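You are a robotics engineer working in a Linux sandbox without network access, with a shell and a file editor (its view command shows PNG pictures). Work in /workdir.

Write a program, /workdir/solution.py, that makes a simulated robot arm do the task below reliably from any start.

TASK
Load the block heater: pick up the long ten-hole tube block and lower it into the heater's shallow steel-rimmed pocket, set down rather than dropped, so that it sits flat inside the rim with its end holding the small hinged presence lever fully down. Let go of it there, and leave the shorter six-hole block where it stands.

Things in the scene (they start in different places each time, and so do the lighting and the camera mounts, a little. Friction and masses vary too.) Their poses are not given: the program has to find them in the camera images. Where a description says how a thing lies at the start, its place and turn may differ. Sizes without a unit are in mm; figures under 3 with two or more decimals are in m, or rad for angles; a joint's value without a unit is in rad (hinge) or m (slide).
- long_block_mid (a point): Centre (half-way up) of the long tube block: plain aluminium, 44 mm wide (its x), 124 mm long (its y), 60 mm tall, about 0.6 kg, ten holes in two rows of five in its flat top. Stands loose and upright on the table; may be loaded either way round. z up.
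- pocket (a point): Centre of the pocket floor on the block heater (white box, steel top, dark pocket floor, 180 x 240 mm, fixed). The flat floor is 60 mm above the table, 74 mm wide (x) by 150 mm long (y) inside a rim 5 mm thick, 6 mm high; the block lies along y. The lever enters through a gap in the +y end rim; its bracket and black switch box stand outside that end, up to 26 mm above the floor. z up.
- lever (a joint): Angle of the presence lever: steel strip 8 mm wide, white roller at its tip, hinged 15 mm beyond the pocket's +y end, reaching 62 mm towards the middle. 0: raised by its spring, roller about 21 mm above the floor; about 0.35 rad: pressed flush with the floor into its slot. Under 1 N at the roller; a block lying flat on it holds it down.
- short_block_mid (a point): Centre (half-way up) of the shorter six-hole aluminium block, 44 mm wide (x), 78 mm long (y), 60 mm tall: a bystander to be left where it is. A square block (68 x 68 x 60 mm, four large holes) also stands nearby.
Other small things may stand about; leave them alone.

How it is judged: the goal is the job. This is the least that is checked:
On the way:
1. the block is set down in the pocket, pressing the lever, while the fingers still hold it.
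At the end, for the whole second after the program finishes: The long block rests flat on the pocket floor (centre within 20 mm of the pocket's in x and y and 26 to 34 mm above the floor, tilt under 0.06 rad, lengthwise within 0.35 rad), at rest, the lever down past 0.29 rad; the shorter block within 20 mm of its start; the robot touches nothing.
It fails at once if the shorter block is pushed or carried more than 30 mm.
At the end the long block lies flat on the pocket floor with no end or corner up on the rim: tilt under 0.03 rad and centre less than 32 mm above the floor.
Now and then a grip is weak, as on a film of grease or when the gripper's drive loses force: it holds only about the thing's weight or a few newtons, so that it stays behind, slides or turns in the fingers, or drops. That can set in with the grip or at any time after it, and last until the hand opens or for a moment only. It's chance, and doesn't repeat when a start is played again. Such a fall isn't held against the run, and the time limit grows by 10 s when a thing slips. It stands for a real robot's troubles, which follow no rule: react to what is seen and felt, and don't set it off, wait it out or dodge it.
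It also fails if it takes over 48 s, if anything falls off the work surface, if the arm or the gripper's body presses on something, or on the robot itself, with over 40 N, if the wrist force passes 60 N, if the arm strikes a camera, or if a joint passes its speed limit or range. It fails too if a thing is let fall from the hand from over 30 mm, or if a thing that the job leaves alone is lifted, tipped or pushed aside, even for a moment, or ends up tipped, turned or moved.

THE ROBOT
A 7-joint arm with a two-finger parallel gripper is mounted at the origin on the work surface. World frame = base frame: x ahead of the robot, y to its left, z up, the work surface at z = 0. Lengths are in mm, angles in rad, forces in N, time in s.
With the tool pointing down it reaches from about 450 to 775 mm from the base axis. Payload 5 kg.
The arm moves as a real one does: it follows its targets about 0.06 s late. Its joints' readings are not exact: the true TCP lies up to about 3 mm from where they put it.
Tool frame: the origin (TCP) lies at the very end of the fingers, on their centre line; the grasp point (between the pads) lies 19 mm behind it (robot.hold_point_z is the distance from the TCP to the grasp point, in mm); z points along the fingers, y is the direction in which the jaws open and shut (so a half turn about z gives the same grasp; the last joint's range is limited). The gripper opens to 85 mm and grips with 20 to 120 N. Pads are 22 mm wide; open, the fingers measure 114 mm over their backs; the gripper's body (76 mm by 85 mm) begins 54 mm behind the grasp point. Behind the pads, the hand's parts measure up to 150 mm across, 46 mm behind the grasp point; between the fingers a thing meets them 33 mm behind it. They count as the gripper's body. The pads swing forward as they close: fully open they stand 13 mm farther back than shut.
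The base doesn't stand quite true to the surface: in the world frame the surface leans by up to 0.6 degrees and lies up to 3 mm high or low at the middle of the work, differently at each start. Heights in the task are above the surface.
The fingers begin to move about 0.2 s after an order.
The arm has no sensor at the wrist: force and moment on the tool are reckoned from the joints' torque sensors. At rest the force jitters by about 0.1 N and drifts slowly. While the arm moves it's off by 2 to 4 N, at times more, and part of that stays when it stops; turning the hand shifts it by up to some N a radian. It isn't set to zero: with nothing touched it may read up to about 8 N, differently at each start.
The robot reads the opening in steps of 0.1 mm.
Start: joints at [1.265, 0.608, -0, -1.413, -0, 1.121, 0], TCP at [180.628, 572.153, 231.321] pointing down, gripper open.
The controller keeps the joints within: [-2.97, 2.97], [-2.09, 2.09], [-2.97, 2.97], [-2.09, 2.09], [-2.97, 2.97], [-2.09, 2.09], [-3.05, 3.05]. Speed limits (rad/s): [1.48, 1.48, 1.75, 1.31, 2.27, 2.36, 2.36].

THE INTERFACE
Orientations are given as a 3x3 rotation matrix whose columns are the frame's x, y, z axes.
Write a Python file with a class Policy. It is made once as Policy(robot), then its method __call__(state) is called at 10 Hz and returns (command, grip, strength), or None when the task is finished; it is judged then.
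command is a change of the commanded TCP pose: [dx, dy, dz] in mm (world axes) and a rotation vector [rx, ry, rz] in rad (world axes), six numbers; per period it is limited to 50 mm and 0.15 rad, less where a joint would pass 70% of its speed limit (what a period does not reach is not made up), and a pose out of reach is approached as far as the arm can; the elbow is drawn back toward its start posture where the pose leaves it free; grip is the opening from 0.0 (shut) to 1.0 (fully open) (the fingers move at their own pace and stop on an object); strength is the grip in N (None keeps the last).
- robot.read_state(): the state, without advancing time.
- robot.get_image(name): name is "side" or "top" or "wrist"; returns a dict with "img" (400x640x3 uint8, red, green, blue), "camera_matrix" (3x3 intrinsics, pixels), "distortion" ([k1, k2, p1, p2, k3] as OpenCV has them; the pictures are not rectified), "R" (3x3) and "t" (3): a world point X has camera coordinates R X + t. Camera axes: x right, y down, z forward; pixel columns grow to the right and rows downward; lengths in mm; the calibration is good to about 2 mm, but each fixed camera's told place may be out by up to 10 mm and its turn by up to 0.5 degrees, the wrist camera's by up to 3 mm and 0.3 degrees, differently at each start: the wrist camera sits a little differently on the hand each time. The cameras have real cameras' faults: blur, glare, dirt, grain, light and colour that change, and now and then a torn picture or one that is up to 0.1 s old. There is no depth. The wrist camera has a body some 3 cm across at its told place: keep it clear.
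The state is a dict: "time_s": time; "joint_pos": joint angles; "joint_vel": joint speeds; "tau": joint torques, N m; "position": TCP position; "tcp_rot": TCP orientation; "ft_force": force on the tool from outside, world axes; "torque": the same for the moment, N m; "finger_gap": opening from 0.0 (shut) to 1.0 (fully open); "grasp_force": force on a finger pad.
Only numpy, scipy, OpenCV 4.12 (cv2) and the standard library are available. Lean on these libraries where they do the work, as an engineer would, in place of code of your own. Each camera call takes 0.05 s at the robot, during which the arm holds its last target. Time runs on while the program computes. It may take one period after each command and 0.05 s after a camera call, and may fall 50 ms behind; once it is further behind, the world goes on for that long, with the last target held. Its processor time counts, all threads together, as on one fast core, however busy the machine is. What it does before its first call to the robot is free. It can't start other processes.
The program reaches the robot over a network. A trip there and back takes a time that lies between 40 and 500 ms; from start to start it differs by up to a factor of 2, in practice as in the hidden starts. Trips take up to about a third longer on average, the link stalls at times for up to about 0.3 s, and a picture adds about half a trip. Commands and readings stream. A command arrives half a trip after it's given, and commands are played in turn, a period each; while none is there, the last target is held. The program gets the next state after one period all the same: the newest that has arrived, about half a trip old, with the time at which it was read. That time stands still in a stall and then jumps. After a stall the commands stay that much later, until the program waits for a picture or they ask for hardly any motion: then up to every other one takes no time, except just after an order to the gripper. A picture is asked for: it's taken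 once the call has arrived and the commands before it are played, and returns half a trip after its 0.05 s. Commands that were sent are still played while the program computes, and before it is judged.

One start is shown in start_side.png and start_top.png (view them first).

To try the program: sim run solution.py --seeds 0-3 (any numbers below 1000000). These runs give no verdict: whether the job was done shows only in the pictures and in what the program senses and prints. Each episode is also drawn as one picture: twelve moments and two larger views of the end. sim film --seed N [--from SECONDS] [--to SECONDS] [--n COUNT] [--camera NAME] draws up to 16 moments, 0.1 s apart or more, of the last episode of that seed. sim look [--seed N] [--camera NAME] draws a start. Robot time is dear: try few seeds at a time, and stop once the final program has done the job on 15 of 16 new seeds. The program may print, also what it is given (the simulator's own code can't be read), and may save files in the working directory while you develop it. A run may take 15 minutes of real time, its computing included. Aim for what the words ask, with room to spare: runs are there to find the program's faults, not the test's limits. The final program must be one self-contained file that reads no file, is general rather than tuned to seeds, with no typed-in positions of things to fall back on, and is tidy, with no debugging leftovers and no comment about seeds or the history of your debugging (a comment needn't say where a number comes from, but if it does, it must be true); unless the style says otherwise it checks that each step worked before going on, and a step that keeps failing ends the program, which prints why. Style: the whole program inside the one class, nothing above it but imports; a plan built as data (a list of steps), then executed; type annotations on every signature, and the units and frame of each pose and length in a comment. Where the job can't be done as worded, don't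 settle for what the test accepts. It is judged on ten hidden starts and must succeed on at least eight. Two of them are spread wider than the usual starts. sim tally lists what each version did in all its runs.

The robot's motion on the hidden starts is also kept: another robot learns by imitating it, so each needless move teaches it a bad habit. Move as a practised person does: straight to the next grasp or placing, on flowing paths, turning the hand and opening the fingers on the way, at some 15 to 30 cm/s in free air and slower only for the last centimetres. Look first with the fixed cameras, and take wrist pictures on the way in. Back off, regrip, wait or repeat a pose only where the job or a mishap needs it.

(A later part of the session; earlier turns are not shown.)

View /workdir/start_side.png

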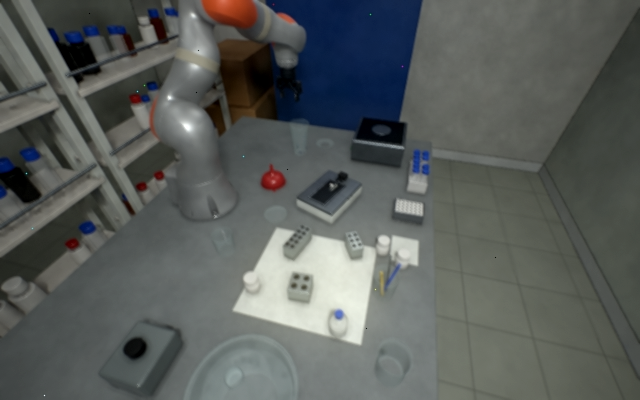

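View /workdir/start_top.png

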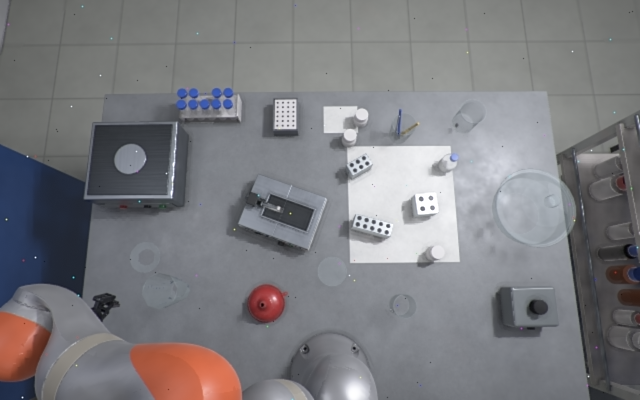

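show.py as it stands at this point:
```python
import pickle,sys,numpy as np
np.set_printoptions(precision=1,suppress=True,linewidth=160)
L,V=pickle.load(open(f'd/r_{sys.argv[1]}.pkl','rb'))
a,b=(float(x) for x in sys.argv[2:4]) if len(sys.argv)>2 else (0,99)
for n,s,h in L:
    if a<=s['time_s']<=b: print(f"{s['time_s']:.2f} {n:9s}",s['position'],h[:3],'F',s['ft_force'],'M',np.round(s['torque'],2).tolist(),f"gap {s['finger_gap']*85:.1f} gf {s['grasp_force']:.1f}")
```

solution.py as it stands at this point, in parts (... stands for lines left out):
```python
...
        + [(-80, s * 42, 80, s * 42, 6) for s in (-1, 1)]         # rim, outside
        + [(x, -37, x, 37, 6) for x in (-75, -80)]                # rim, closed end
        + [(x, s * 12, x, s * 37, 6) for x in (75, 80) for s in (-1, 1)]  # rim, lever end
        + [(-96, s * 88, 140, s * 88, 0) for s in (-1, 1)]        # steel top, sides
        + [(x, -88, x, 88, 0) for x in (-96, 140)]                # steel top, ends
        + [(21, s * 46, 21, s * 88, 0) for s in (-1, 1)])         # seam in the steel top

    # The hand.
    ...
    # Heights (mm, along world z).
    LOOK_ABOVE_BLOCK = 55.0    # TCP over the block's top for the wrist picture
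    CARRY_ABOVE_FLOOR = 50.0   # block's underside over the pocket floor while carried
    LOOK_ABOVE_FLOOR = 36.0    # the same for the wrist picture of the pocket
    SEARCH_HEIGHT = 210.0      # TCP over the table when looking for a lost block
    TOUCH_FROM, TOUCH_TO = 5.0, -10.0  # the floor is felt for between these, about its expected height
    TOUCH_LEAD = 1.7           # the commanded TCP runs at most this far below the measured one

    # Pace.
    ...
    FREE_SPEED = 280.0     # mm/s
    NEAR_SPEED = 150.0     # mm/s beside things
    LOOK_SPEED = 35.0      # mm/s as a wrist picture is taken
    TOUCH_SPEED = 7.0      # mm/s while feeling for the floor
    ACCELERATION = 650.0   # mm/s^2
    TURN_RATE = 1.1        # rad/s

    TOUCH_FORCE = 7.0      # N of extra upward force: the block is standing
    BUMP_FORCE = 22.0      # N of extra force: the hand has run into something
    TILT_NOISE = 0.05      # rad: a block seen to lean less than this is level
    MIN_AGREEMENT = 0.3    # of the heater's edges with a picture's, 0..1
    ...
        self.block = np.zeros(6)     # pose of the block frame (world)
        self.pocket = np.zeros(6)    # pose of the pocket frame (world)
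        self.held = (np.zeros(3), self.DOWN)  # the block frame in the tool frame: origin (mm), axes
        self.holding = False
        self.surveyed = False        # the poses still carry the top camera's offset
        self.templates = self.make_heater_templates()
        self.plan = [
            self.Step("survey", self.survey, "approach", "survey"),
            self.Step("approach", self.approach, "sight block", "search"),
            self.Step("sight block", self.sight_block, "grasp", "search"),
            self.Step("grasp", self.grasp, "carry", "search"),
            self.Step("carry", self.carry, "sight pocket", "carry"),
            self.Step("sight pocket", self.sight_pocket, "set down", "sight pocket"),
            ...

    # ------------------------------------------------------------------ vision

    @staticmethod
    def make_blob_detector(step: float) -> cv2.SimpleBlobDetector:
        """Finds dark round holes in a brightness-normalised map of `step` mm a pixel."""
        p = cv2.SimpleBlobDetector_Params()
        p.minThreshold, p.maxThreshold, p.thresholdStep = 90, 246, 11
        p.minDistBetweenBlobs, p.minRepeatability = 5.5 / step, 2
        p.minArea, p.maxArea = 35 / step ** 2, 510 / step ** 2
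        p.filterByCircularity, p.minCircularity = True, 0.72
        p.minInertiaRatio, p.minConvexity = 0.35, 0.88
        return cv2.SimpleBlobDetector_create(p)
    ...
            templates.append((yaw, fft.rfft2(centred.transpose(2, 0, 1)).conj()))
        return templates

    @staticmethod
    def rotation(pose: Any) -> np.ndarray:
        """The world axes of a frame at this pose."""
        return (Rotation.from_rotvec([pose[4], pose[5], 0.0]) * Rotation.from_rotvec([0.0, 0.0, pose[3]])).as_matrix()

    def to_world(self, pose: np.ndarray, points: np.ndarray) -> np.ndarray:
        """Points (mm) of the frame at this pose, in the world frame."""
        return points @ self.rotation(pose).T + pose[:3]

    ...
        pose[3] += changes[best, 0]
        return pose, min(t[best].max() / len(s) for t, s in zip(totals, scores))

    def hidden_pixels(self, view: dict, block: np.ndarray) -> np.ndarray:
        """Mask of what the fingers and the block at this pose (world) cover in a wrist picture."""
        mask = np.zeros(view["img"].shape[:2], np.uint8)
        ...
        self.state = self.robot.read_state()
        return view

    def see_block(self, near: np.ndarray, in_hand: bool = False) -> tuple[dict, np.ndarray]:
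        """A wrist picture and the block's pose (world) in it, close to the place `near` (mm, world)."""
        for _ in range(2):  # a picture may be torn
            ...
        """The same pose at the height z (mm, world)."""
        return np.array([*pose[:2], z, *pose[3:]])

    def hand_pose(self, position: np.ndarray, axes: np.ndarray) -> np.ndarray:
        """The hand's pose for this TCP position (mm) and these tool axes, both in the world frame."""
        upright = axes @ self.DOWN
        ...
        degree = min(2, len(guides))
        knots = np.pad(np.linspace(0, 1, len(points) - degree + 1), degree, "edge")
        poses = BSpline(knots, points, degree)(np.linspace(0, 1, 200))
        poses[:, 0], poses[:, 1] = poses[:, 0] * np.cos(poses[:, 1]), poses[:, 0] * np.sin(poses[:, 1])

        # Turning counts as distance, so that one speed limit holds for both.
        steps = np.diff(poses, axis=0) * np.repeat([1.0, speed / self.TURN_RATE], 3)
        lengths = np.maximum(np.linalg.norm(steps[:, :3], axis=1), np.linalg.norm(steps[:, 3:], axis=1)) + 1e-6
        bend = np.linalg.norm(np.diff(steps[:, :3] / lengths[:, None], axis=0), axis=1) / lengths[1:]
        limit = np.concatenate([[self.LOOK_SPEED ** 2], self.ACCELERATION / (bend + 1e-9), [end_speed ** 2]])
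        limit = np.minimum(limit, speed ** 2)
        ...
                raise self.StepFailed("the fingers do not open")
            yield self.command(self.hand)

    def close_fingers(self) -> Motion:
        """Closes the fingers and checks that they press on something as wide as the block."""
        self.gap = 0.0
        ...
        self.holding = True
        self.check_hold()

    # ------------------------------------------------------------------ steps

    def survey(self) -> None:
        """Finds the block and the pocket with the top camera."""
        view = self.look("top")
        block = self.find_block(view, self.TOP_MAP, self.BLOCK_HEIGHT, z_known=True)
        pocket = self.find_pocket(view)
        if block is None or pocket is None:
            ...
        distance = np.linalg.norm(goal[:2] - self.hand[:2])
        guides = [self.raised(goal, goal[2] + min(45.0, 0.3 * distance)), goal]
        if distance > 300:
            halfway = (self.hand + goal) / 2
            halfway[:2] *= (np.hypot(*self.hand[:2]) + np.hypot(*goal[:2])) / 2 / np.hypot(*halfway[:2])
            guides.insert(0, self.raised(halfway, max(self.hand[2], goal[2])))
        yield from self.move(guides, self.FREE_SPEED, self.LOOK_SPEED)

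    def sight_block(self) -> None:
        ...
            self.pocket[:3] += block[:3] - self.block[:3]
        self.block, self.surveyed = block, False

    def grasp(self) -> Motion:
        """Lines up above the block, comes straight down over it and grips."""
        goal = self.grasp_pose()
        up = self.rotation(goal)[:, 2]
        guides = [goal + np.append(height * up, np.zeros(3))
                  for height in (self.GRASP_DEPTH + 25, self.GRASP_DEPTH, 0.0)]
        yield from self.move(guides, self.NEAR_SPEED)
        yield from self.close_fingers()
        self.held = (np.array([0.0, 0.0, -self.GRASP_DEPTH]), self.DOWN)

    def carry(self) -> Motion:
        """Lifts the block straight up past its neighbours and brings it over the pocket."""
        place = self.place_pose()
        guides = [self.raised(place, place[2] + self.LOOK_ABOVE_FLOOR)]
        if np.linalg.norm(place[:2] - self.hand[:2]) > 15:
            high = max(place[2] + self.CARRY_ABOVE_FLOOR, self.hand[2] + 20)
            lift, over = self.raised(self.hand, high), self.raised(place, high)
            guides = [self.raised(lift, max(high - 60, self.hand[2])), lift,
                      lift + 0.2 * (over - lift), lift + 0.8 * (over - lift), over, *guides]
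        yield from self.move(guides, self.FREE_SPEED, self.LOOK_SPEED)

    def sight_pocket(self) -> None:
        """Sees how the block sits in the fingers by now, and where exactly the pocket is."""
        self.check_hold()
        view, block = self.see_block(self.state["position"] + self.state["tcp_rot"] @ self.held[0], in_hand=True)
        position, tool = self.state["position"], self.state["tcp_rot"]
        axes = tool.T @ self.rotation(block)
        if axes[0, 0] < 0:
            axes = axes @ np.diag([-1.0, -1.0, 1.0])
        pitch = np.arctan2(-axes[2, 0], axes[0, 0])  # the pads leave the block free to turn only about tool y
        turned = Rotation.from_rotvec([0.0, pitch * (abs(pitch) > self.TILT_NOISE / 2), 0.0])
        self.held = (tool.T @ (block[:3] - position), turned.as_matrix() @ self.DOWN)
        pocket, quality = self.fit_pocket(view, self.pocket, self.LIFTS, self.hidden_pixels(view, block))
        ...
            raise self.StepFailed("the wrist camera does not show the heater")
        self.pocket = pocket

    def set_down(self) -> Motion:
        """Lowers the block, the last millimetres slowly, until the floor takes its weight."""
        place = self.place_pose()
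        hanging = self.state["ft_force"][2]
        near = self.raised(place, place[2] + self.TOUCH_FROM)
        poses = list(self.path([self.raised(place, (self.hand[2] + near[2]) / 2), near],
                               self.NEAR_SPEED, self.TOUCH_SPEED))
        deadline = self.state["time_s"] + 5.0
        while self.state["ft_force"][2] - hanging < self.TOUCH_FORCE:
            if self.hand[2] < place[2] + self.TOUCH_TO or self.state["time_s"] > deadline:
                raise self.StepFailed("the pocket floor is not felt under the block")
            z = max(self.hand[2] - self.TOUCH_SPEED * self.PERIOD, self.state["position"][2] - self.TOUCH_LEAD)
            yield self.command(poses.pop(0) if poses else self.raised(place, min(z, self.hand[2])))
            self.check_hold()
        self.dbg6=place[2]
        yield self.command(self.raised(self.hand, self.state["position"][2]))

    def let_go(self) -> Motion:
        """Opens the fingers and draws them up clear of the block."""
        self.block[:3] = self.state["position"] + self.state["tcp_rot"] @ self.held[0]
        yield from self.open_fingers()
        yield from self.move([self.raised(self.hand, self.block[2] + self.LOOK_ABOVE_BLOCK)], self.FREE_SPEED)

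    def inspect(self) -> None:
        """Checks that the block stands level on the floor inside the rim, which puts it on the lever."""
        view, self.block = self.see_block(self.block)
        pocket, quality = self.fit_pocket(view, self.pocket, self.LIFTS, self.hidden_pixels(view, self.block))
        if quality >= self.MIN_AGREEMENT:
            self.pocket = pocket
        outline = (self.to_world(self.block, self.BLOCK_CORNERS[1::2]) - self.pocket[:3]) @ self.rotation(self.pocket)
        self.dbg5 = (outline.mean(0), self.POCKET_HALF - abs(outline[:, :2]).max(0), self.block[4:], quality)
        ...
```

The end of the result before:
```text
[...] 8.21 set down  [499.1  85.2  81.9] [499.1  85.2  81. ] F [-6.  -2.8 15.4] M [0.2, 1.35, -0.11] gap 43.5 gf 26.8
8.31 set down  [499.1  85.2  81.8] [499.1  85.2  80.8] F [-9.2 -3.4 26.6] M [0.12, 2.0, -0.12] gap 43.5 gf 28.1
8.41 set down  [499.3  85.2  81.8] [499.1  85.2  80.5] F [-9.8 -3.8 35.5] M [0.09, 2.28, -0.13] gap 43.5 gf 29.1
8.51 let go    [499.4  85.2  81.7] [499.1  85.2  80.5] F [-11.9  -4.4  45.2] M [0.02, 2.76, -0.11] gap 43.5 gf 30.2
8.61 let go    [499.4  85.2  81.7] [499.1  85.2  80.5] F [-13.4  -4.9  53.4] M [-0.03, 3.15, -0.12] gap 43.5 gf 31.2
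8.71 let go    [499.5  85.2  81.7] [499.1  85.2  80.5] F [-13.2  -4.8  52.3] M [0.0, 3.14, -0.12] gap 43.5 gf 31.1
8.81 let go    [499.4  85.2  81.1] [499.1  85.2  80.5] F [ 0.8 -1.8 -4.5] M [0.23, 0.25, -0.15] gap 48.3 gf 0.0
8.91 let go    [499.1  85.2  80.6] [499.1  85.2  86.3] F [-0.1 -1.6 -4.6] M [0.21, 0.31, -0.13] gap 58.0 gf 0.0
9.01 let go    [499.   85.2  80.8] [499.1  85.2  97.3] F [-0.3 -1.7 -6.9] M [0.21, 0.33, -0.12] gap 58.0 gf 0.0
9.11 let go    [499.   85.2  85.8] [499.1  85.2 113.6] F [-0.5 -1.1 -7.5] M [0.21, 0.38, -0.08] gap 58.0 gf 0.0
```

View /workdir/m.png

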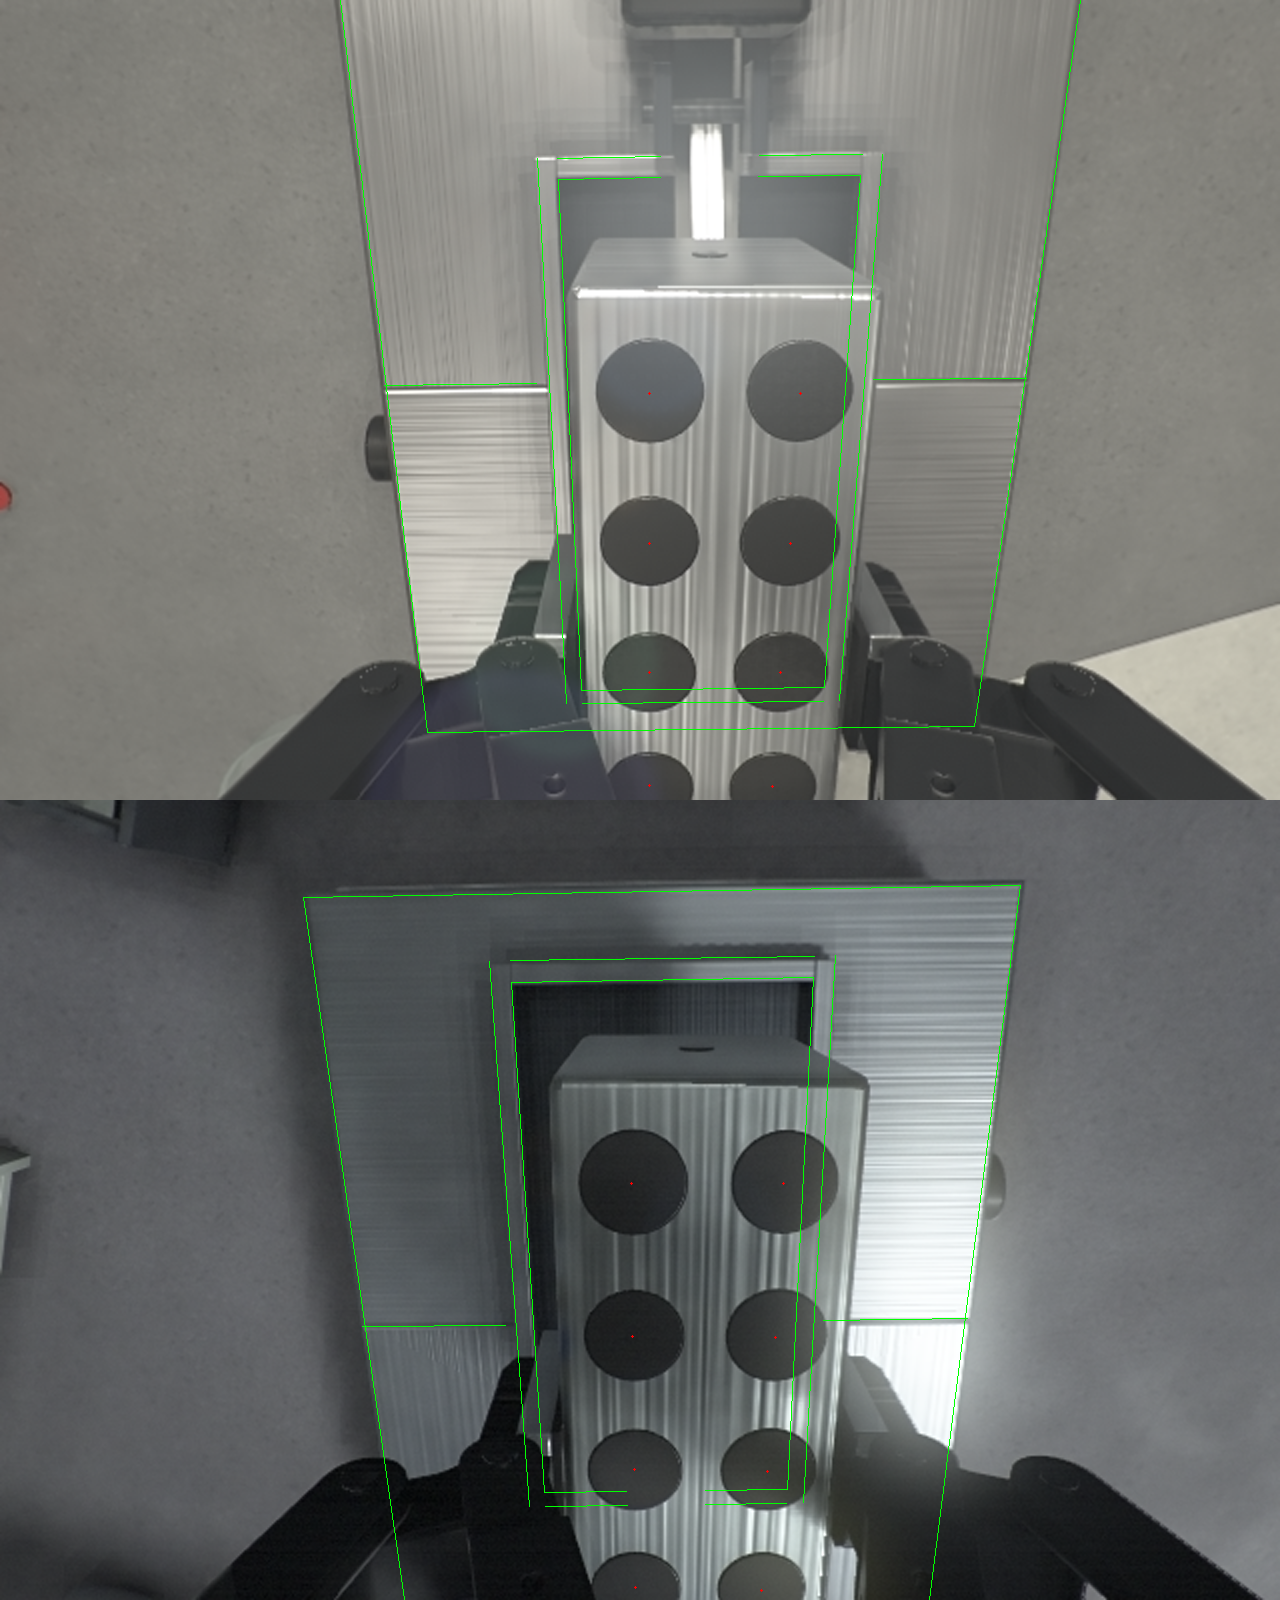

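```bash
cd /workdir; python - <<'E'
s=open('solution.py').read()
def rep(a,b):
    global s
    assert a in s,a
    s=s.replace(a,b)
def between(a,b,new):
    global s
    i=s.index(a); j=s.index(b,i); s=s[:i]+new+s[j:]
rep('''[(-96, s * 88, 140, s * 88, 0) for s in (-1, 1)]        #''','''[(-95, s * 87.3, 140, s * 87.3, 0) for s in (-1, 1)]    #''')
rep("[(x, -88, x, 88, 0) for x in (-96, 140)]","[(x, -87, x, 87, 0) for x in (-95, 140)]")
rep("(21, s * 46, 21, s * 88, 0)","(21, s * 46, 21, s * 87, 0)")
rep("        self.holding = False\n","        self.mount = (np.zeros(3), np.eye(3))  # the tool frame in the wrist camera's: origin (mm), axes\n        self.holding = False\n")
between("    def hidden_pixels","    def see_block",'''    def tool_in_picture(self, view: dict) -> tuple[np.ndarray, np.ndarray]:
        """The TCP position (mm) and tool axes in the world frame at the moment of a wrist picture."""
        origin, axes = self.mount
        return view["R"].T @ (origin - view["t"]), view["R"].T @ axes

    def hidden_pixels(self, view: dict, block: np.ndarray) -> np.ndarray:
        """Mask of what the fingers and the block at this pose (world) cover in a wrist picture."""
        mask = np.zeros(view["img"].shape[:2], np.uint8)
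        position, tool = self.tool_in_picture(view)
        for points in (self.FINGERS @ tool.T + position, self.to_world(block, self.BLOCK_CORNERS)):
            cv2.fillConvexPoly(mask, cv2.convexHull(np.rint(self.project(view, points)).astype(np.int32)), 1)
        return cv2.dilate(mask, np.ones((9, 9), np.uint8))

    def look(self, camera: str) -> dict:
        """Takes a picture. By then every order has been played, so the hand should be where it was sent."""
        view = self.robot.get_image(camera)
        self.state = self.robot.read_state()
        return view

''')
rep('''        position, tool = self.state["position"], self.state["tcp_rot"]
        axes = tool.T''','''        position, tool = self.tool_in_picture(view)
        axes = tool.T''')
rep("(abs(pitch) > self.TILT_NOISE / 2)","(abs(pitch) > self.TILT_NOISE)")
rep('''        view = self.look("top")
''','''        wrist = self.look("wrist")  # taken at rest, it tells where that camera sits on the hand
        self.mount = (wrist["R"] @ self.state["position"] + wrist["t"], wrist["R"] @ self.state["tcp_rot"])
        view = self.look("top")
''')
rep('''        # Turning counts as distance, so that one speed limit holds for both.
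        steps = np.diff(poses, axis=0) * np.repeat([1.0, speed / self.TURN_RATE], 3)
        lengths = np.maximum(np.linalg.norm(steps[:, :3], axis=1), np.linalg.norm(steps[:, 3:], axis=1)) + 1e-6
''','''        # Turning and reaching out count as distance, so that one speed limit holds for all.
        steps = np.diff(poses, axis=0)
        turns = np.maximum(np.linalg.norm(steps[:, 3:], axis=1), abs(steps[:, 3] - np.diff(heading)))
        lengths = 1e-6 + np.max([np.linalg.norm(steps[:, :3], axis=1), turns * speed / self.TURN_RATE,
                                 abs(np.diff(radius)) * speed / self.REACH_SPEED], axis=0)
''')
rep('''        poses[:, 0], poses[:, 1] = poses[:, 0] * np.cos(poses[:, 1]), poses[:, 0] * np.sin(poses[:, 1])
''','''        radius, heading = poses[:, :2].T.copy()
        poses[:, 0], poses[:, 1] = radius * np.cos(heading), radius * np.sin(heading)
''')
rep("    TURN_RATE = 1.1        # rad/s\n","    TURN_RATE = 1.3        # rad/s\n    REACH_SPEED = 160.0    # mm/s towards or away from the base, within the elbow's speed\n")
rep("TOUCH_SPEED = 7.0 ","TOUCH_SPEED = 4.5 ")
rep("TOUCH_LEAD = 1.7 ","TOUCH_LEAD = 0.7 ")
rep("LOOK_ABOVE_FLOOR = 36.0","LOOK_ABOVE_FLOOR = 38.0")
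rep("    TOUCH_FORCE = 7.0      # N of extra upward force: the block is standing\n","""    TOUCH_FORCE = 4.5      # N of extra upward force: the block touches the floor
    SEATED_FORCE = 12.0    # N of extra upward force: it stands flat on it
""")
rep("    TOUCH_LEAD","    SETTLE_TRAVEL = 4.0        # after the first touch, enough for a slightly turned block to level\n    TOUCH_LEAD")
between("    def close_fingers","    # ------------------------------------------------------------------ steps","")
rep('''        yield from self.close_fingers()
        self.held = (np.array([0.0, 0.0, -self.GRASP_DEPTH]), self.DOWN)
''','''
    def grip(self) -> Motion:
        """Closes the fingers and checks that they press firmly on something as wide as the block."""
        yield from self.open_fingers()
        self.gap, self.holding = 0.0, True
        self.held = (np.array([0.0, 0.0, -self.GRASP_DEPTH]), self.DOWN)
        deadline = self.state["time_s"] + 1.5
        while self.state["grasp_force"] < 0.6 * self.GRIP or self.opening() > self.BLOCK_WIDTH + 3:
            if self.state["time_s"] > deadline:
                raise self.StepFailed("the fingers do not get a firm grip on the block")
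            yield self.command(self.hand)
            self.check_hold()
''')
rep('''    def grasp(self) -> Motion:
        """Lines up above the block, comes straight down over it and grips."""''','''    def descend(self) -> Motion:
        """Lines up above the block and comes straight down astride it."""''')
rep('''self.sight_block, "grasp", "search"),
            self.Step("grasp", self.grasp, "carry", "search"),''','''self.sight_block, "descend", "search"),
            self.Step("descend", self.descend, "grip", "search"),
            self.Step("grip", self.grip, "carry", "grip"),''')
between("    def carry","    def sight_pocket",'''    def carry(self) -> Motion:
        """Lifts the block straight up past its neighbours and glides in over the pocket.

        It arrives nearly level, so that a late picture there cannot misjudge the height."""
        place = self.place_pose()
        goal = self.raised(place, place[2] + self.LOOK_ABOVE_FLOOR)
        guides = [goal]
        if np.linalg.norm(place[:2] - self.hand[:2]) > 15:
            high = max(place[2] + self.CARRY_ABOVE_FLOOR, self.hand[2] + 20)
            lift, over = self.raised(self.hand, high), self.raised(place, high)
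            guides = [self.raised(lift, max(high - 60, self.hand[2])), lift,
                      self.between(lift, over, 0.25), self.between(lift, over, 0.85), goal]
        yield from self.move(guides, self.FREE_SPEED)

''')
rep('''            halfway = (self.hand + goal) / 2
            halfway[:2] *= (np.hypot(*self.hand[:2]) + np.hypot(*goal[:2])) / 2 / np.hypot(*halfway[:2])
            guides.insert(0, self.raised(halfway, max(self.hand[2], goal[2])))
''','''            guides.insert(0, self.raised(self.between(self.hand, goal, 0.5), max(self.hand[2], goal[2])))
''')
rep('''    def hand_pose(self''','''    @staticmethod
    def between(start: np.ndarray, end: np.ndarray, share: float) -> np.ndarray:
        """The pose (world) this share of the way along the swing about the base from start to end."""
        pose = start + share * (end - start)
        pose[:2] *= ((1 - share) * np.hypot(*start[:2]) + share * np.hypot(*end[:2])) / np.hypot(*pose[:2])
        return pose

    def hand_pose(self''')
between("    def set_down","    def let_go",'''    def set_down(self) -> Motion:
        """Lowers the block, the last millimetres by feel, until it stands on the floor."""
        place = self.place_pose()
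        near = self.raised(place, place[2] + self.TOUCH_FROM)
        readings = [self.state["ft_force"][2]]
        for pose in self.path([self.raised(place, (self.hand[2] + near[2]) / 2), near],
                              self.NEAR_SPEED, self.TOUCH_SPEED):
            yield self.command(pose)
            self.check_hold()
            readings.append(self.state["ft_force"][2])
            if readings[-1] - readings[0] > self.BUMP_FORCE:
                break
        hanging = np.median(readings)

        # The arm is stiff: the force stays small only while the order keeps close to the true height.
        deadline, touched_at = self.state["time_s"] + 8.0, None
        while True:
            z, support = self.state["position"][2], self.state["ft_force"][2] - hanging
            touched_at = (touched_at or z) if support > self.TOUCH_FORCE else None
            if support > self.SEATED_FORCE or (touched_at and touched_at - z > self.SETTLE_TRAVEL):
                yield self.command(self.raised(self.hand, z))
                return
            if z < place[2] + self.TOUCH_TO or self.state["time_s"] > deadline:
                raise self.StepFailed("the pocket floor is not felt under the block")
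            step = np.clip(self.hand[2] - z + self.TOUCH_LEAD, 0.0, self.TOUCH_SPEED * self.PERIOD)
            yield self.command(self.raised(self.hand, self.hand[2] - step))
            self.check_hold()

''')
open('solution.py','w').write(s)
E
cat >> devtail.py <<'E'
    def grip(s):
        yield from super().grip()
        print('   grasp z+60',round(s.hand[2]+60,2))
E
sed -i "s/return v$/print('   lag',s.state['position']-s.hand[:3]); return v/" devtail.py
cat solution.py devtail.py > dev.py;  sim run dev.py --seeds 3-6
```

```text
seed 3: ran (13.52 s, 0.15 s of it while the program computed)
  peaks (forces smoothed over 0.04 s; joint_speed as a share of its limit): {'wrist_N': 13.96, 'joint_speed': 0.41}
  printed:
    log 216596658
    [0.00] survey [180.626 572.154 231.321   1.265  -0.      0.   ]
       lag [ 0.004 -0.002 -0.001]
       lag [-0.003  0.001  0.002]
       fit [ 1.756 -2.858  0.    -0.02 ] 0.65
       block [ 583.523 -312.276   60.      -0.581   -0.      -0.   ] pocket [566.756 122.142  60.      1.638   0.      0.   ]
    [0.27] approach [180.626 572.154 231.321   1.265  -0.      0.   ]
    [4.77] sight block [ 583.524 -312.277  115.      -0.581    0.       0.   ]
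       lag [-0.259 -0.032 -0.142]
       block [ 579.047 -304.294   58.018    2.568    0.012   -0.007] pocket [562.28  130.124  58.018   1.638   0.      0.   ]
    [4.92] descend [ 583.524 -312.277  115.      -0.581    0.       0.   ]
    [5.83] grip [ 579.307 -303.847   21.022   -0.573    0.       0.   ]
       grasp z+60 81.02
    [6.22] carry [ 579.307 -303.847   21.022   -0.573    0.       0.   ]
    [8.82] sight pocket [562.28  130.124 119.018  -1.504   0.      0.   ]
       lag [-0.299  0.115 -0.279]
       fit [ 1.233 -3.425  0.     0.01 ] 0.62
       pocket [563.513 126.699  58.018   1.648   0.      0.   ] held [  0.443   0.684 -36.3  ] pitch 0.0
    [8.97] set down [562.28  130.124 119.018  -1.504   0.      0.   ]
    [10.88] let go [564.161 127.194  82.104  -1.494   0.      0.   ]
       expected 81.72 last [[83.1, -6.3], [82.7, -6.2], [82.3, -4.4], [82.1, 6.2]]
    [11.97] inspect [564.161 127.194 173.325  -1.494   0.      0.   ]
       lag [0.124 0.021 0.108]
       fit [ 0.077 -0.997  0.     0.   ] 0.64
       in pocket [ 0.801 -0.204 60.096] -0.001 [-0.    -0.009]
    Done: the long block stands in the pocket.
seed 4: ran (12.32 s, 0.09 s of it while the program computed)
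  peaks (forces smoothed over 0.04 s; joint_speed as a share of its limit): {'wrist_N': 12.11, 'joint_speed': 0.51}
  printed:
    log 216596647
    [0.00] survey [180.626 572.155 231.321   1.265  -0.      0.   ]
       lag [ 0.004  0.    -0.001]
       lag [-0.001 -0.004 -0.003]
       fit [ 1.451 -4.785  0.     0.   ] 0.6
       block [489.13  -89.118  60.     -0.485   0.      0.   ] pocket [542.451 148.215  60.      1.222   0.      0.   ]
    [0.23] approach [180.626 572.155 231.321   1.265  -0.      0.   ]
    [3.62] sight block [489.123 -89.114 115.     -0.485   0.      0.   ]
       lag [-0.212 -0.056  0.046]
       block [492.206 -93.522  59.817  -0.47    0.007   0.013] pocket [545.527 143.812  59.817   1.222   0.      0.   ]
    [3.74] descend [489.123 -89.114 115.     -0.485   0.      0.   ]
    [4.54] grip [491.723 -93.257  22.821  -0.47    0.      0.   ]
       grasp z+60 82.82
    [5.04] carry [491.723 -93.257  22.821  -0.47    0.      0.   ]
    [7.44] sight pocket [545.527 143.812 120.817  -1.92    0.      0.   ]
       lag [-0.246 -0.018 -0.23 ]
       fit [-1.239  0.983  0.     0.03 ] 0.55
       pocket [544.288 144.794  59.817   1.252   0.      0.   ] held [  0.622   0.213 -37.631] pitch 0.0
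    [7.67] set down [545.527 143.812 120.817  -1.92    0.      0.   ]
    [9.68] let go [544.686 145.318  82.074  -1.89    0.      0.   ]
       expected 82.19 last [[83.0, -6.9], [82.7, -0.1], [82.3, 2.3], [82.1, 4.3]]
    [10.88] inspect [544.686 145.318 174.65   -1.89    0.      0.   ]
       lag [0.104 0.018 0.057]
       fit [1.106 0.161 0.    0.   ] 0.56
       in pocket [-0.522  0.666 58.926] 0.002 [-0.008  0.011]
    Done: the long block stands in the pocket.
seed 5: ran (13.54 s, 0.13 s of it while the program computed)
  peaks (forces smoothed over 0.04 s; joint_speed as a share of its limit): {'wrist_N': 22.22, 'joint_speed': 0.37}
  printed:
    log 216596748
    [0.00] survey [180.625 572.153 231.32    1.265  -0.      0.   ]
       lag [ 0.001 -0.001  0.   ]
       lag [-0.001  0.003  0.004]
       fit [-0.174 -0.985  0.     0.   ] 0.51
       block [ 654.725 -153.631   60.       3.077    0.       0.   ] pocket [484.826 168.015  60.      1.396   0.      0.   ]
    [0.30] approach [180.625 572.153 231.32    1.265  -0.      0.   ]
    [4.28] sight block [ 654.713 -153.63   115.      -0.064    0.       0.   ]
       lag [-0.237 -0.086 -0.156]
       block [ 658.499 -154.07    55.06    -0.054    0.009    0.007] pocket [488.601 167.577  55.06    1.396   0.      0.   ]
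    [4.50] descend [ 654.713 -153.63   115.      -0.064    0.       0.   ]
    [5.40] grip [ 658.239 -153.746   18.063   -0.054    0.       0.   ]
       grasp z+60 78.06
    [5.80] carry [ 658.239 -153.746   18.063   -0.054    0.       0.   ]
    [8.10] sight pocket [488.601 167.577 116.06    1.396   0.      0.   ]
       lag [-0.268  0.083 -0.174]
       fit [-3.477  6.198  4.     0.02 ] 0.75
       pocket [485.124 173.775  59.06    1.416   0.      0.   ] held [  0.416   0.968 -37.177] pitch 0.0
    [8.28] set down [488.601 167.577 116.06    1.396   0.      0.   ]
    [10.78] let go [484.103 173.513  80.952   1.416   0.      0.   ]
       expected 81.88 last [[81.6, -3.3], [81.4, 1.3], [81.1, 3.7], [81.0, 14.4]]
    [11.97] inspect [484.103 173.513 173.079   1.416   0.      0.   ]
       lag [0.095 0.034 0.07 ]
       fit [-0.494  0.077 -2.    -0.01 ] 0.71
       in pocket [-0.436 -0.688 60.425] -0.01 [0.01 0.  ]
    Done: the long block stands in the pocket.
seed 6: ran (11.59 s, 0.08 s of it while the program computed)
  peaks (forces smoothed over 0.04 s; joint_speed as a share of its limit): {'wrist_N': 10.98, 'joint_speed': 0.36}
  printed:
    log 216596872
    [0.00] survey [180.63  572.151 231.322   1.265  -0.     -0.   ]
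       lag [-0.005  0.004 -0.   ]
       lag [-0.004  0.003  0.002]
       fit [-1.214 -2.403  0.    -0.01 ] 0.56
       block [584.707 -76.439  60.      1.978   0.      0.   ] pocket [611.786 238.597  60.      1.474   0.      0.   ]
    [0.22] approach [180.63  572.151 231.322   1.265  -0.     -0.   ]
    [3.70] sight block [584.705 -76.438 115.      1.978   0.      0.   ]
       lag [-0.231 -0.084 -0.026]
       block [584.498 -75.118  62.95    1.988  -0.001   0.011] pocket [611.577 239.918  62.95    1.474   0.      0.   ]
    [3.83] descend [584.705 -76.438 115.      1.978   0.      0.   ]
    [4.62] grip [584.092 -75.152  25.953   1.988   0.      0.   ]
       grasp z+60 85.95
    [5.03] carry [584.092 -75.152  25.953   1.988   0.      0.   ]
    [7.12] sight pocket [611.577 239.918 123.95    1.474   0.      0.   ]
       lag [-0.334  0.018 -0.365]
       fit [ 1.845 -1.687  0.     0.01 ] 0.7
       pocket [613.422 238.23   62.95    1.484   0.      0.   ] held [  0.202   1.054 -37.115] pitch 0.0
    [7.24] set down [611.577 239.918 123.95    1.474   0.      0.   ]
    [8.95] let go [612.354 238.121  86.317   1.484   0.      0.   ]
       expected 85.84 last [[87.4, -4.9], [86.9, -4.9], [86.6, -0.4], [86.3, 7.0]]
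    [10.14] inspect [612.354 238.121 178.39    1.484   0.      0.   ]
       lag [0.095 0.03  0.079]
       fit [0. 0. 0. 0.] 0.74
       in pocket [-0.327 -0.057 60.059] 0.003 [0.002 0.01 ]
    Done: the long block stands in the pocket.
seed 3 drawn, picture: /workdir/pics/film_13_3.png
seed 4 drawn, picture: /workdir/pics/film_13_4.png
seed 5 drawn, picture: /workdir/pics/film_13_5.png
seed 6 drawn, picture: /workdir/pics/film_13_6.png
4 run
```

View /workdir/pics/film_13_5.png

```bash
cd /workdir; python show.py 216596748 3.5 11.3
```

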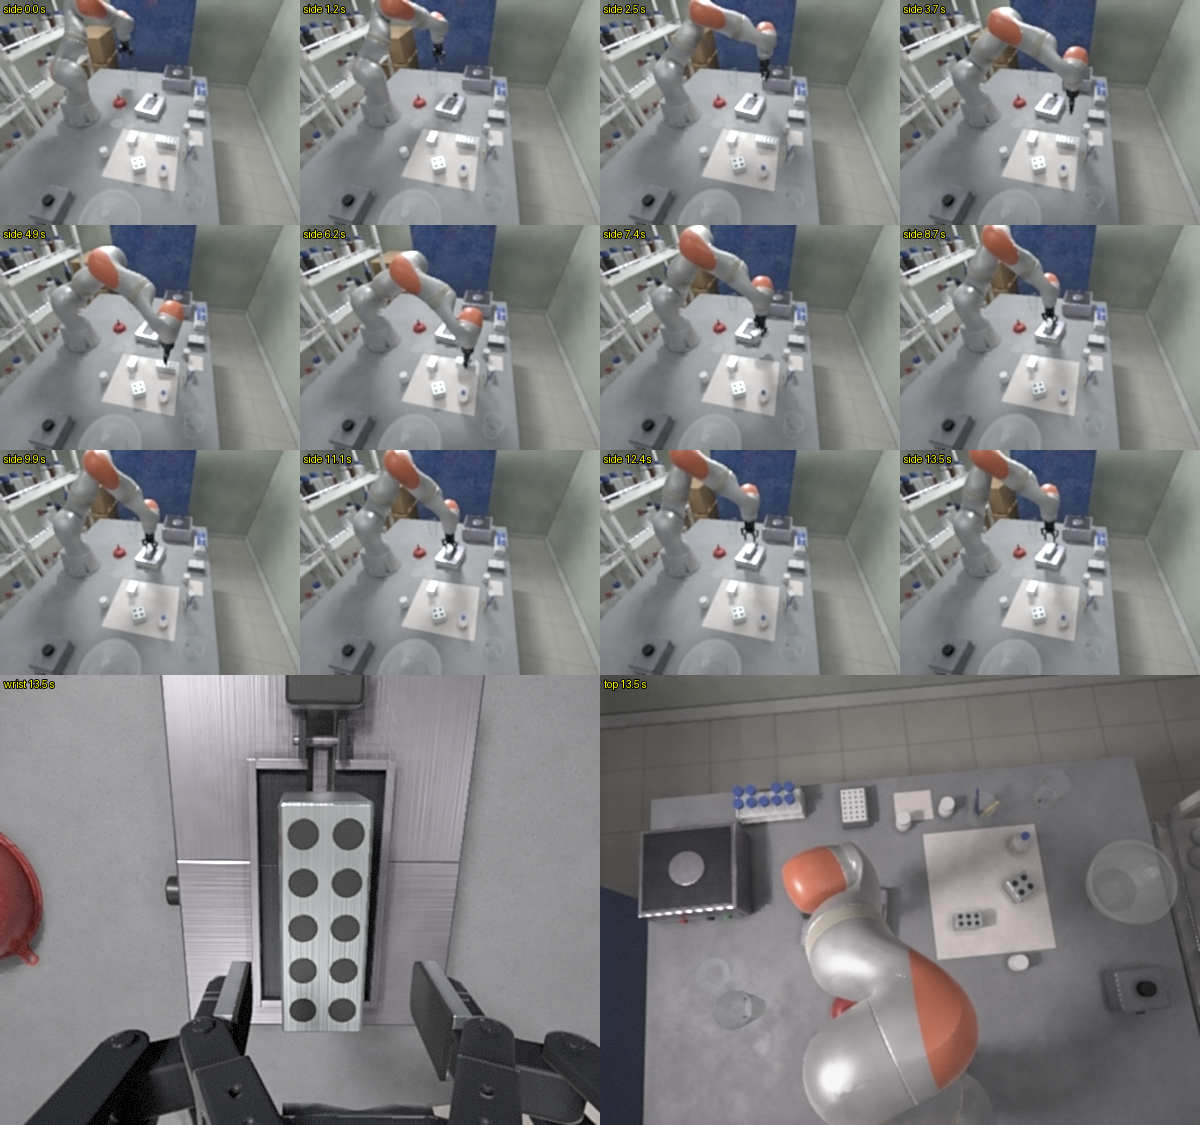

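```text
3.58 approach  [659.8   7.8 183.6] [662.5 -55.1 169.7] F [ 2.5 -4.  -0.9] M [-1.38, -0.82, 0.24] gap 58.0 gf 0.0
3.67 approach  [661.7 -19.  178.1] [661.9 -81.5 162.3] F [ 2.7 -4.  -1. ] M [-1.44, -0.96, 0.16] gap 58.0 gf 0.0
3.77 approach  [662.5 -45.6 172. ] [ 660.2 -107.3  153.3] F [ 2.5 -5.3 -1. ] M [-1.78, -0.75, 0.38] gap 58.0 gf 0.0
3.88 approach  [662.5 -58.9 168.6] [ 657.9 -130.   142.8] F [2.3 2.5 2. ] M [-1.15, -0.56, 0.37] gap 58.0 gf 0.0
3.98 approach  [662.  -82.6 161.8] [ 655.9 -145.3  131.8] F [ 1.9 -5.1  1. ] M [-1.41, -0.44, 0.32] gap 58.0 gf 0.0
4.08 approach  [ 660.2 -108.5  152.7] [ 654.9 -152.4  121.4] F [ 3.  -5.2  0.3] M [-1.38, -0.92, -0.01] gap 58.0 gf 0.0
4.17 approach  [ 657.9 -130.7  142.1] [ 654.7 -153.6  115. ] F [ 2.2 -7.1  0.1] M [-1.56, -0.75, 0.07] gap 58.0 gf 0.0
4.28 descend   [ 655.8 -146.4  130.3] [ 655.3 -153.6  109. ] F [ 1.9 -7.1 -0.7] M [-1.72, -0.71, 0.14] gap 58.0 gf 0.0
4.60 descend   [ 654.7 -153.7  114.9] [ 656.4 -153.7   97.6] F [ 2.8 -4.6  1.4] M [-1.21, -0.78, -0.04] gap 58.0 gf 0.0
4.70 descend   [ 655.2 -153.7  111.3] [ 657.5 -153.7   83.9] F [ 3.1 -4.8  1.5] M [-1.26, -0.88, -0.09] gap 58.0 gf 0.0
4.80 descend   [ 656.2 -153.7  101.9] [ 658.2 -153.7   70.1] F [ 3.5 -5.   0.4] M [-1.48, -1.04, -0.11] gap 58.0 gf 0.0
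4.90 descend   [ 657.2 -153.7   88.9] [ 658.2 -153.7   56.2] F [ 2.9 -4.8 -0.1] M [-1.55, -0.9, 0.03] gap 58.0 gf 0.0
5.00 descend   [ 658.  -153.8   75. ] [ 658.2 -153.7   42.4] F [ 2.2 -4.3  0.9] M [-1.17, -0.57, 0.07] gap 58.0 gf 0.0
5.10 descend   [ 658.3 -153.8   61.1] [ 658.2 -153.7   29.3] F [ 3.1 -3.4  0.4] M [-1.02, -0.87, -0.15] gap 58.0 gf 0.0
5.20 descend   [ 658.3 -153.8   47.3] [ 658.2 -153.7   20.9] F [ 2.6 -3.8  1.2] M [-0.93, -0.66, -0.05] gap 58.0 gf 0.0
5.30 descend   [ 658.3 -153.7   33.9] [ 658.2 -153.7   18.1] F [ 3.3 -4.3  0. ] M [-1.26, -0.92, -0.1] gap 58.0 gf 0.0
5.40 grip      [ 658.1 -153.7   23.7] [ 658.2 -153.7   18.1] F [ 3.8 -4.5 -0.7] M [-1.42, -1.16, -0.17] gap 58.0 gf 0.0
5.50 grip      [ 658.1 -153.7   18.9] [ 658.2 -153.7   18.1] F [ 4.  -5.3 -1. ] M [-1.81, -1.29, -0.12] gap 58.0 gf 0.0
5.60 grip      [ 658.1 -153.7   17.9] [ 658.2 -153.7   18.1] F [ 4.  -5.5 -0.9] M [-1.85, -1.32, -0.11] gap 58.0 gf 0.0
5.70 grip      [ 658.2 -153.8   18. ] [ 658.2 -153.7   18.1] F [ 4.1 -5.6 -1.1] M [-1.89, -1.34, -0.1] gap 56.6 gf 0.0
5.80 carry     [ 658.3 -153.7   18.1] [ 658.2 -153.7   24.6] F [ 2.5 -1.1  7.8] M [-1.25, -0.78, 0.01] gap 43.6 gf 21.5
5.90 carry     [ 658.4 -153.8   18.2] [ 658.2 -153.7   37.2] F [ 4.1 -6.2  1.9] M [-1.86, -1.29, -0.04] gap 43.5 gf 24.3
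6.00 carry     [ 657.9 -153.6   21.8] [ 658.2 -153.7   56. ] F [ 4.  -5.1 -7.9] M [-1.78, -1.39, -0.18] gap 43.5 gf 23.4
6.11 carry     [ 657.9 -153.6   33.3] [ 658.2 -153.7   79.5] F [ 4.4 -5.6 -9.1] M [-1.99, -1.43, -0.08] gap 43.5 gf 23.4
6.21 carry     [ 657.9 -153.6   50.4] [ 658.2 -153.7   98.5] F [ 3.1 -5.1 -8.7] M [-1.82, -1.05, 0.07] gap 43.5 gf 23.4
6.31 carry     [ 658.  -153.7   72.6] [ 657.5 -150.9  111.7] F [ 2.4 -4.8 -7.3] M [-1.87, -1.03, 0.04] gap 43.5 gf 23.4
6.40 carry     [ 658.2 -153.7   91.6] [ 655.3 -143.2  120.8] F [ 2.6 -3.8 -7.2] M [-1.46, -0.96, -0.04] gap 43.5 gf 23.5
6.50 carry     [ 657.7 -152.   107. ] [ 651.2 -129.4  126.5] F [ 4.1 -3.6 -6.8] M [-1.27, -1.35, -0.33] gap 43.5 gf 23.5
6.61 carry     [ 655.8 -145.4  118.2] [ 644.5 -108.9  128.1] F [ 3.7 -5.9 -7.3] M [-1.91, -1.21, 0.02] gap 43.5 gf 23.5
6.71 carry     [ 652.3 -133.3  124.8] [636.2 -83.5 128.1] F [ 4.9 -7.1 -6.1] M [-2.08, -1.47, 0.03] gap 43.5 gf 23.4
6.80 carry     [ 646.9 -116.4  127.4] [627.3 -57.7 128.1] F [ 3.9 -6.4 -6.5] M [-2.0, -1.26, 0.23] gap 43.5 gf 23.4
6.90 carry     [639.2 -92.7 127.8] [617.5 -32.3 128.1] F [ 2.1 -5.3 -7.5] M [-1.83, -0.77, 0.54] gap 43.5 gf 23.4
7.00 carry     [630.4 -66.9 127.8] [606.8  -7.2 128.1] F [ 2.3 -3.9 -7.8] M [-1.46, -0.9, 0.42] gap 43.5 gf 23.4
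7.11 carry     [620.1 -39.1 127.8] [595.1  17.4 128.1] F [ 2.8 -4.8 -7.4] M [-1.65, -1.06, 0.6] gap 43.5 gf 23.4
7.20 carry     [610.6 -16.  127.8] [582.3  41.5 128. ] F [ 1.7 -5.1 -7. ] M [-1.72, -0.68, 0.87] gap 43.5 gf 23.4
7.30 carry     [599.2   8.8 127.8] [568.4  65.  127.7] F [ 1.3 -5.  -8. ] M [-1.7, -0.74, 0.94] gap 43.5 gf 23.4
7.40 carry     [586.8  33.  127.8] [553.5  87.8 126.9] F [ 2.3 -5.2 -7.7] M [-1.69, -0.99, 0.96] gap 43.5 gf 23.4
7.50 carry     [573.3  56.7 127.6] [537.6 109.8 125.4] F [ 2.9 -3.4 -6.9] M [-1.1, -0.98, 0.67] gap 43.5 gf 23.4
7.61 carry     [557.5  81.6 126.9] [521.1 130.8 123.2] F [ 1.6 -4.4 -7.2] M [-1.39, -0.72, 0.94] gap 43.5 gf 23.4
7.70 carry     [543.3 102.1 125.8] [507.2 147.2 120.7] F [ 1.3 -5.1 -7.3] M [-1.6, -0.61, 1.11] gap 43.5 gf 23.4
7.80 carry     [527.  123.4 123.9] [497.  158.6 118.4] F [ 0.5 -4.  -6.8] M [-1.29, -0.32, 0.9] gap 43.5 gf 23.4
7.90 carry     [512.  141.5 121.5] [490.8 165.2 116.7] F [ 0.5 -4.2 -6.9] M [-1.38, -0.31, 0.97] gap 43.5 gf 23.4
8.00 carry     [500.4 154.7 119. ] [488.6 167.6 116.1] F [ 1.3 -3.8 -7.7] M [-1.14, -0.71, 0.91] gap 43.5 gf 23.4
8.10 set down  [492.7 163.  117.1] [487.  169.7 110.4] F [ 0.7 -3.2 -6.5] M [-1.02, -0.33, 0.73] gap 43.5 gf 23.4
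8.38 set down  [488.4 167.5 115.9] [484.9 172.4  99.3] F [ 0.4 -3.9 -6.2] M [-1.13, -0.19, 0.74] gap 43.5 gf 23.4
8.47 set down  [487.6 168.8 112.4] [484.2 173.4  90.2] F [ 0.7 -3.2 -5.5] M [-0.97, -0.23, 0.64] gap 43.5 gf 23.4
8.57 set down  [485.6 171.4 103.1] [484.1 173.5  86.9] F [ 1.2 -2.9 -5.9] M [-0.92, -0.32, 0.63] gap 43.5 gf 23.4
8.68 set down  [484.2 173.2  92.6] [484.1 173.5  86.9] F [ 1.5 -3.5 -6.7] M [-1.19, -0.28, 0.8] gap 43.5 gf 23.4
8.78 set down  [483.8 173.4  87.5] [484.1 173.5  86.8] F [ 0.7 -3.8 -6. ] M [-1.24, -0.08, 0.77] gap 43.5 gf 23.4
8.88 set down  [483.8 173.4  86.6] [484.1 173.5  86.4] F [ 0.3 -3.9 -5. ] M [-1.28, 0.03, 0.77] gap 43.5 gf 23.4
8.97 set down  [483.9 173.5  86.7] [484.1 173.5  86. ] F [ 0.2 -4.  -4.9] M [-1.3, 0.03, 0.78] gap 43.5 gf 23.4
9.07 set down  [484.  173.5  86.4] [484.1 173.5  85.7] F [ 0.3 -4.  -4.9] M [-1.26, 0.01, 0.75] gap 43.5 gf 23.4
9.18 set down  [483.9 173.4  86. ] [484.1 173.5  85.3] F [ 0.5 -3.8 -4.8] M [-1.23, 0.0, 0.74] gap 43.5 gf 23.4
9.28 set down  [483.9 173.4  85.6] [484.1 173.5  84.9] F [ 0.5 -3.9 -4.5] M [-1.26, 0.03, 0.74] gap 43.5 gf 23.4
9.38 set down  [483.9 173.4  85.3] [484.1 173.5  84.6] F [ 0.6 -4.  -4.4] M [-1.3, 0.07, 0.76] gap 43.5 gf 23.4
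9.47 set down  [483.9 173.5  84.9] [484.1 173.5  84.2] F [ 0.4 -4.  -4.4] M [-1.29, 0.04, 0.75] gap 43.5 gf 23.4
9.57 set down  [483.9 173.4  84.5] [484.1 173.5  83.8] F [ 0.5 -4.  -4.5] M [-1.33, 0.05, 0.78] gap 43.5 gf 23.4
9.68 set down  [483.9 173.5  84.2] [484.1 173.5  83.5] F [ 0.5 -3.8 -4.4] M [-1.3, 0.03, 0.76] gap 43.5 gf 23.4
9.78 set down  [483.9 173.5  83.8] [484.1 173.5  83.1] F [ 0.5 -3.9 -4.3] M [-1.28, 0.01, 0.77] gap 43.5 gf 23.4
9.88 set down  [483.9 173.5  83.4] [484.1 173.5  82.7] F [ 0.6 -3.8 -4.3] M [-1.26, 0.02, 0.75] gap 43.5 gf 23.4
9.97 set down  [483.9 173.5  83.1] [484.1 173.5  82.4] F [ 0.8 -3.8 -4.5] M [-1.28, -0.05, 0.79] gap 43.5 gf 23.4
10.08 set down  [483.9 173.5  82.7] [484.1 173.5  82. ] F [ 0.8 -4.1 -4.6] M [-1.28, -0.11, 0.78] gap 43.5 gf 23.4
10.18 set down  [483.9 173.5  82.4] [484.1 173.5  81.7] F [ 0.9 -4.1 -4.6] M [-1.27, -0.16, 0.8] gap 43.5 gf 23.4
10.28 set down  [483.9 173.4  82. ] [484.1 173.5  81.3] F [ 0.9 -3.9 -4.8] M [-1.25, -0.18, 0.81] gap 43.5 gf 23.4
10.38 set down  [484.  173.5  81.6] [484.1 173.5  80.9] F [ 0.9 -4.3 -3.3] M [-1.25, -0.23, 0.81] gap 43.5 gf 23.6
10.47 set down  [484.1 173.5  81.4] [484.1 173.5  80.7] F [ 0.4 -4.7  1.3] M [-1.1, -0.2, 0.8] gap 43.5 gf 24.0
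10.57 set down  [484.1 173.5  81.1] [484.1 173.5  80.4] F [ 0.4 -5.   3.7] M [-1.06, -0.25, 0.8] gap 43.5 gf 24.3
10.68 set down  [484.2 173.5  81. ] [484.1 173.5  81. ] F [-1.6 -5.5 14.4] M [-1.15, 0.24, 0.79] gap 43.6 gf 25.3
10.78 let go    [484.3 173.6  80.9] [484.1 173.5  81. ] F [-3.1 -6.2 24.8] M [-1.29, 0.7, 0.77] gap 43.6 gf 26.5
10.88 let go    [484.3 173.6  81. ] [484.1 173.5  81. ] F [ 1.8 -4.   1.9] M [-0.95, -0.36, 0.76] gap 43.5 gf 24.2
10.97 let go    [484.3 173.6  81. ] [484.1 173.5  81. ] F [ 2.  -3.8  1.2] M [-0.94, -0.42, 0.73] gap 43.5 gf 23.9
11.08 let go    [484.2 173.5  81. ] [484.1 173.5  81. ] F [ 1.4 -3.7  0.8] M [-1.22, -0.25, 0.79] gap 46.0 gf 0.0
11.18 let go    [484.1 173.5  81. ] [484.1 173.5  86.5] F [ 1.  -3.7  0.6] M [-1.2, -0.25, 0.79] gap 57.5 gf 0.0
11.28 let go    [484.1 173.5  81. ] [484.1 173.5  97.1] F [ 1.5 -3.8  0.4] M [-1.2, -0.26, 0.78] gap 58.0 gf 0.0
```

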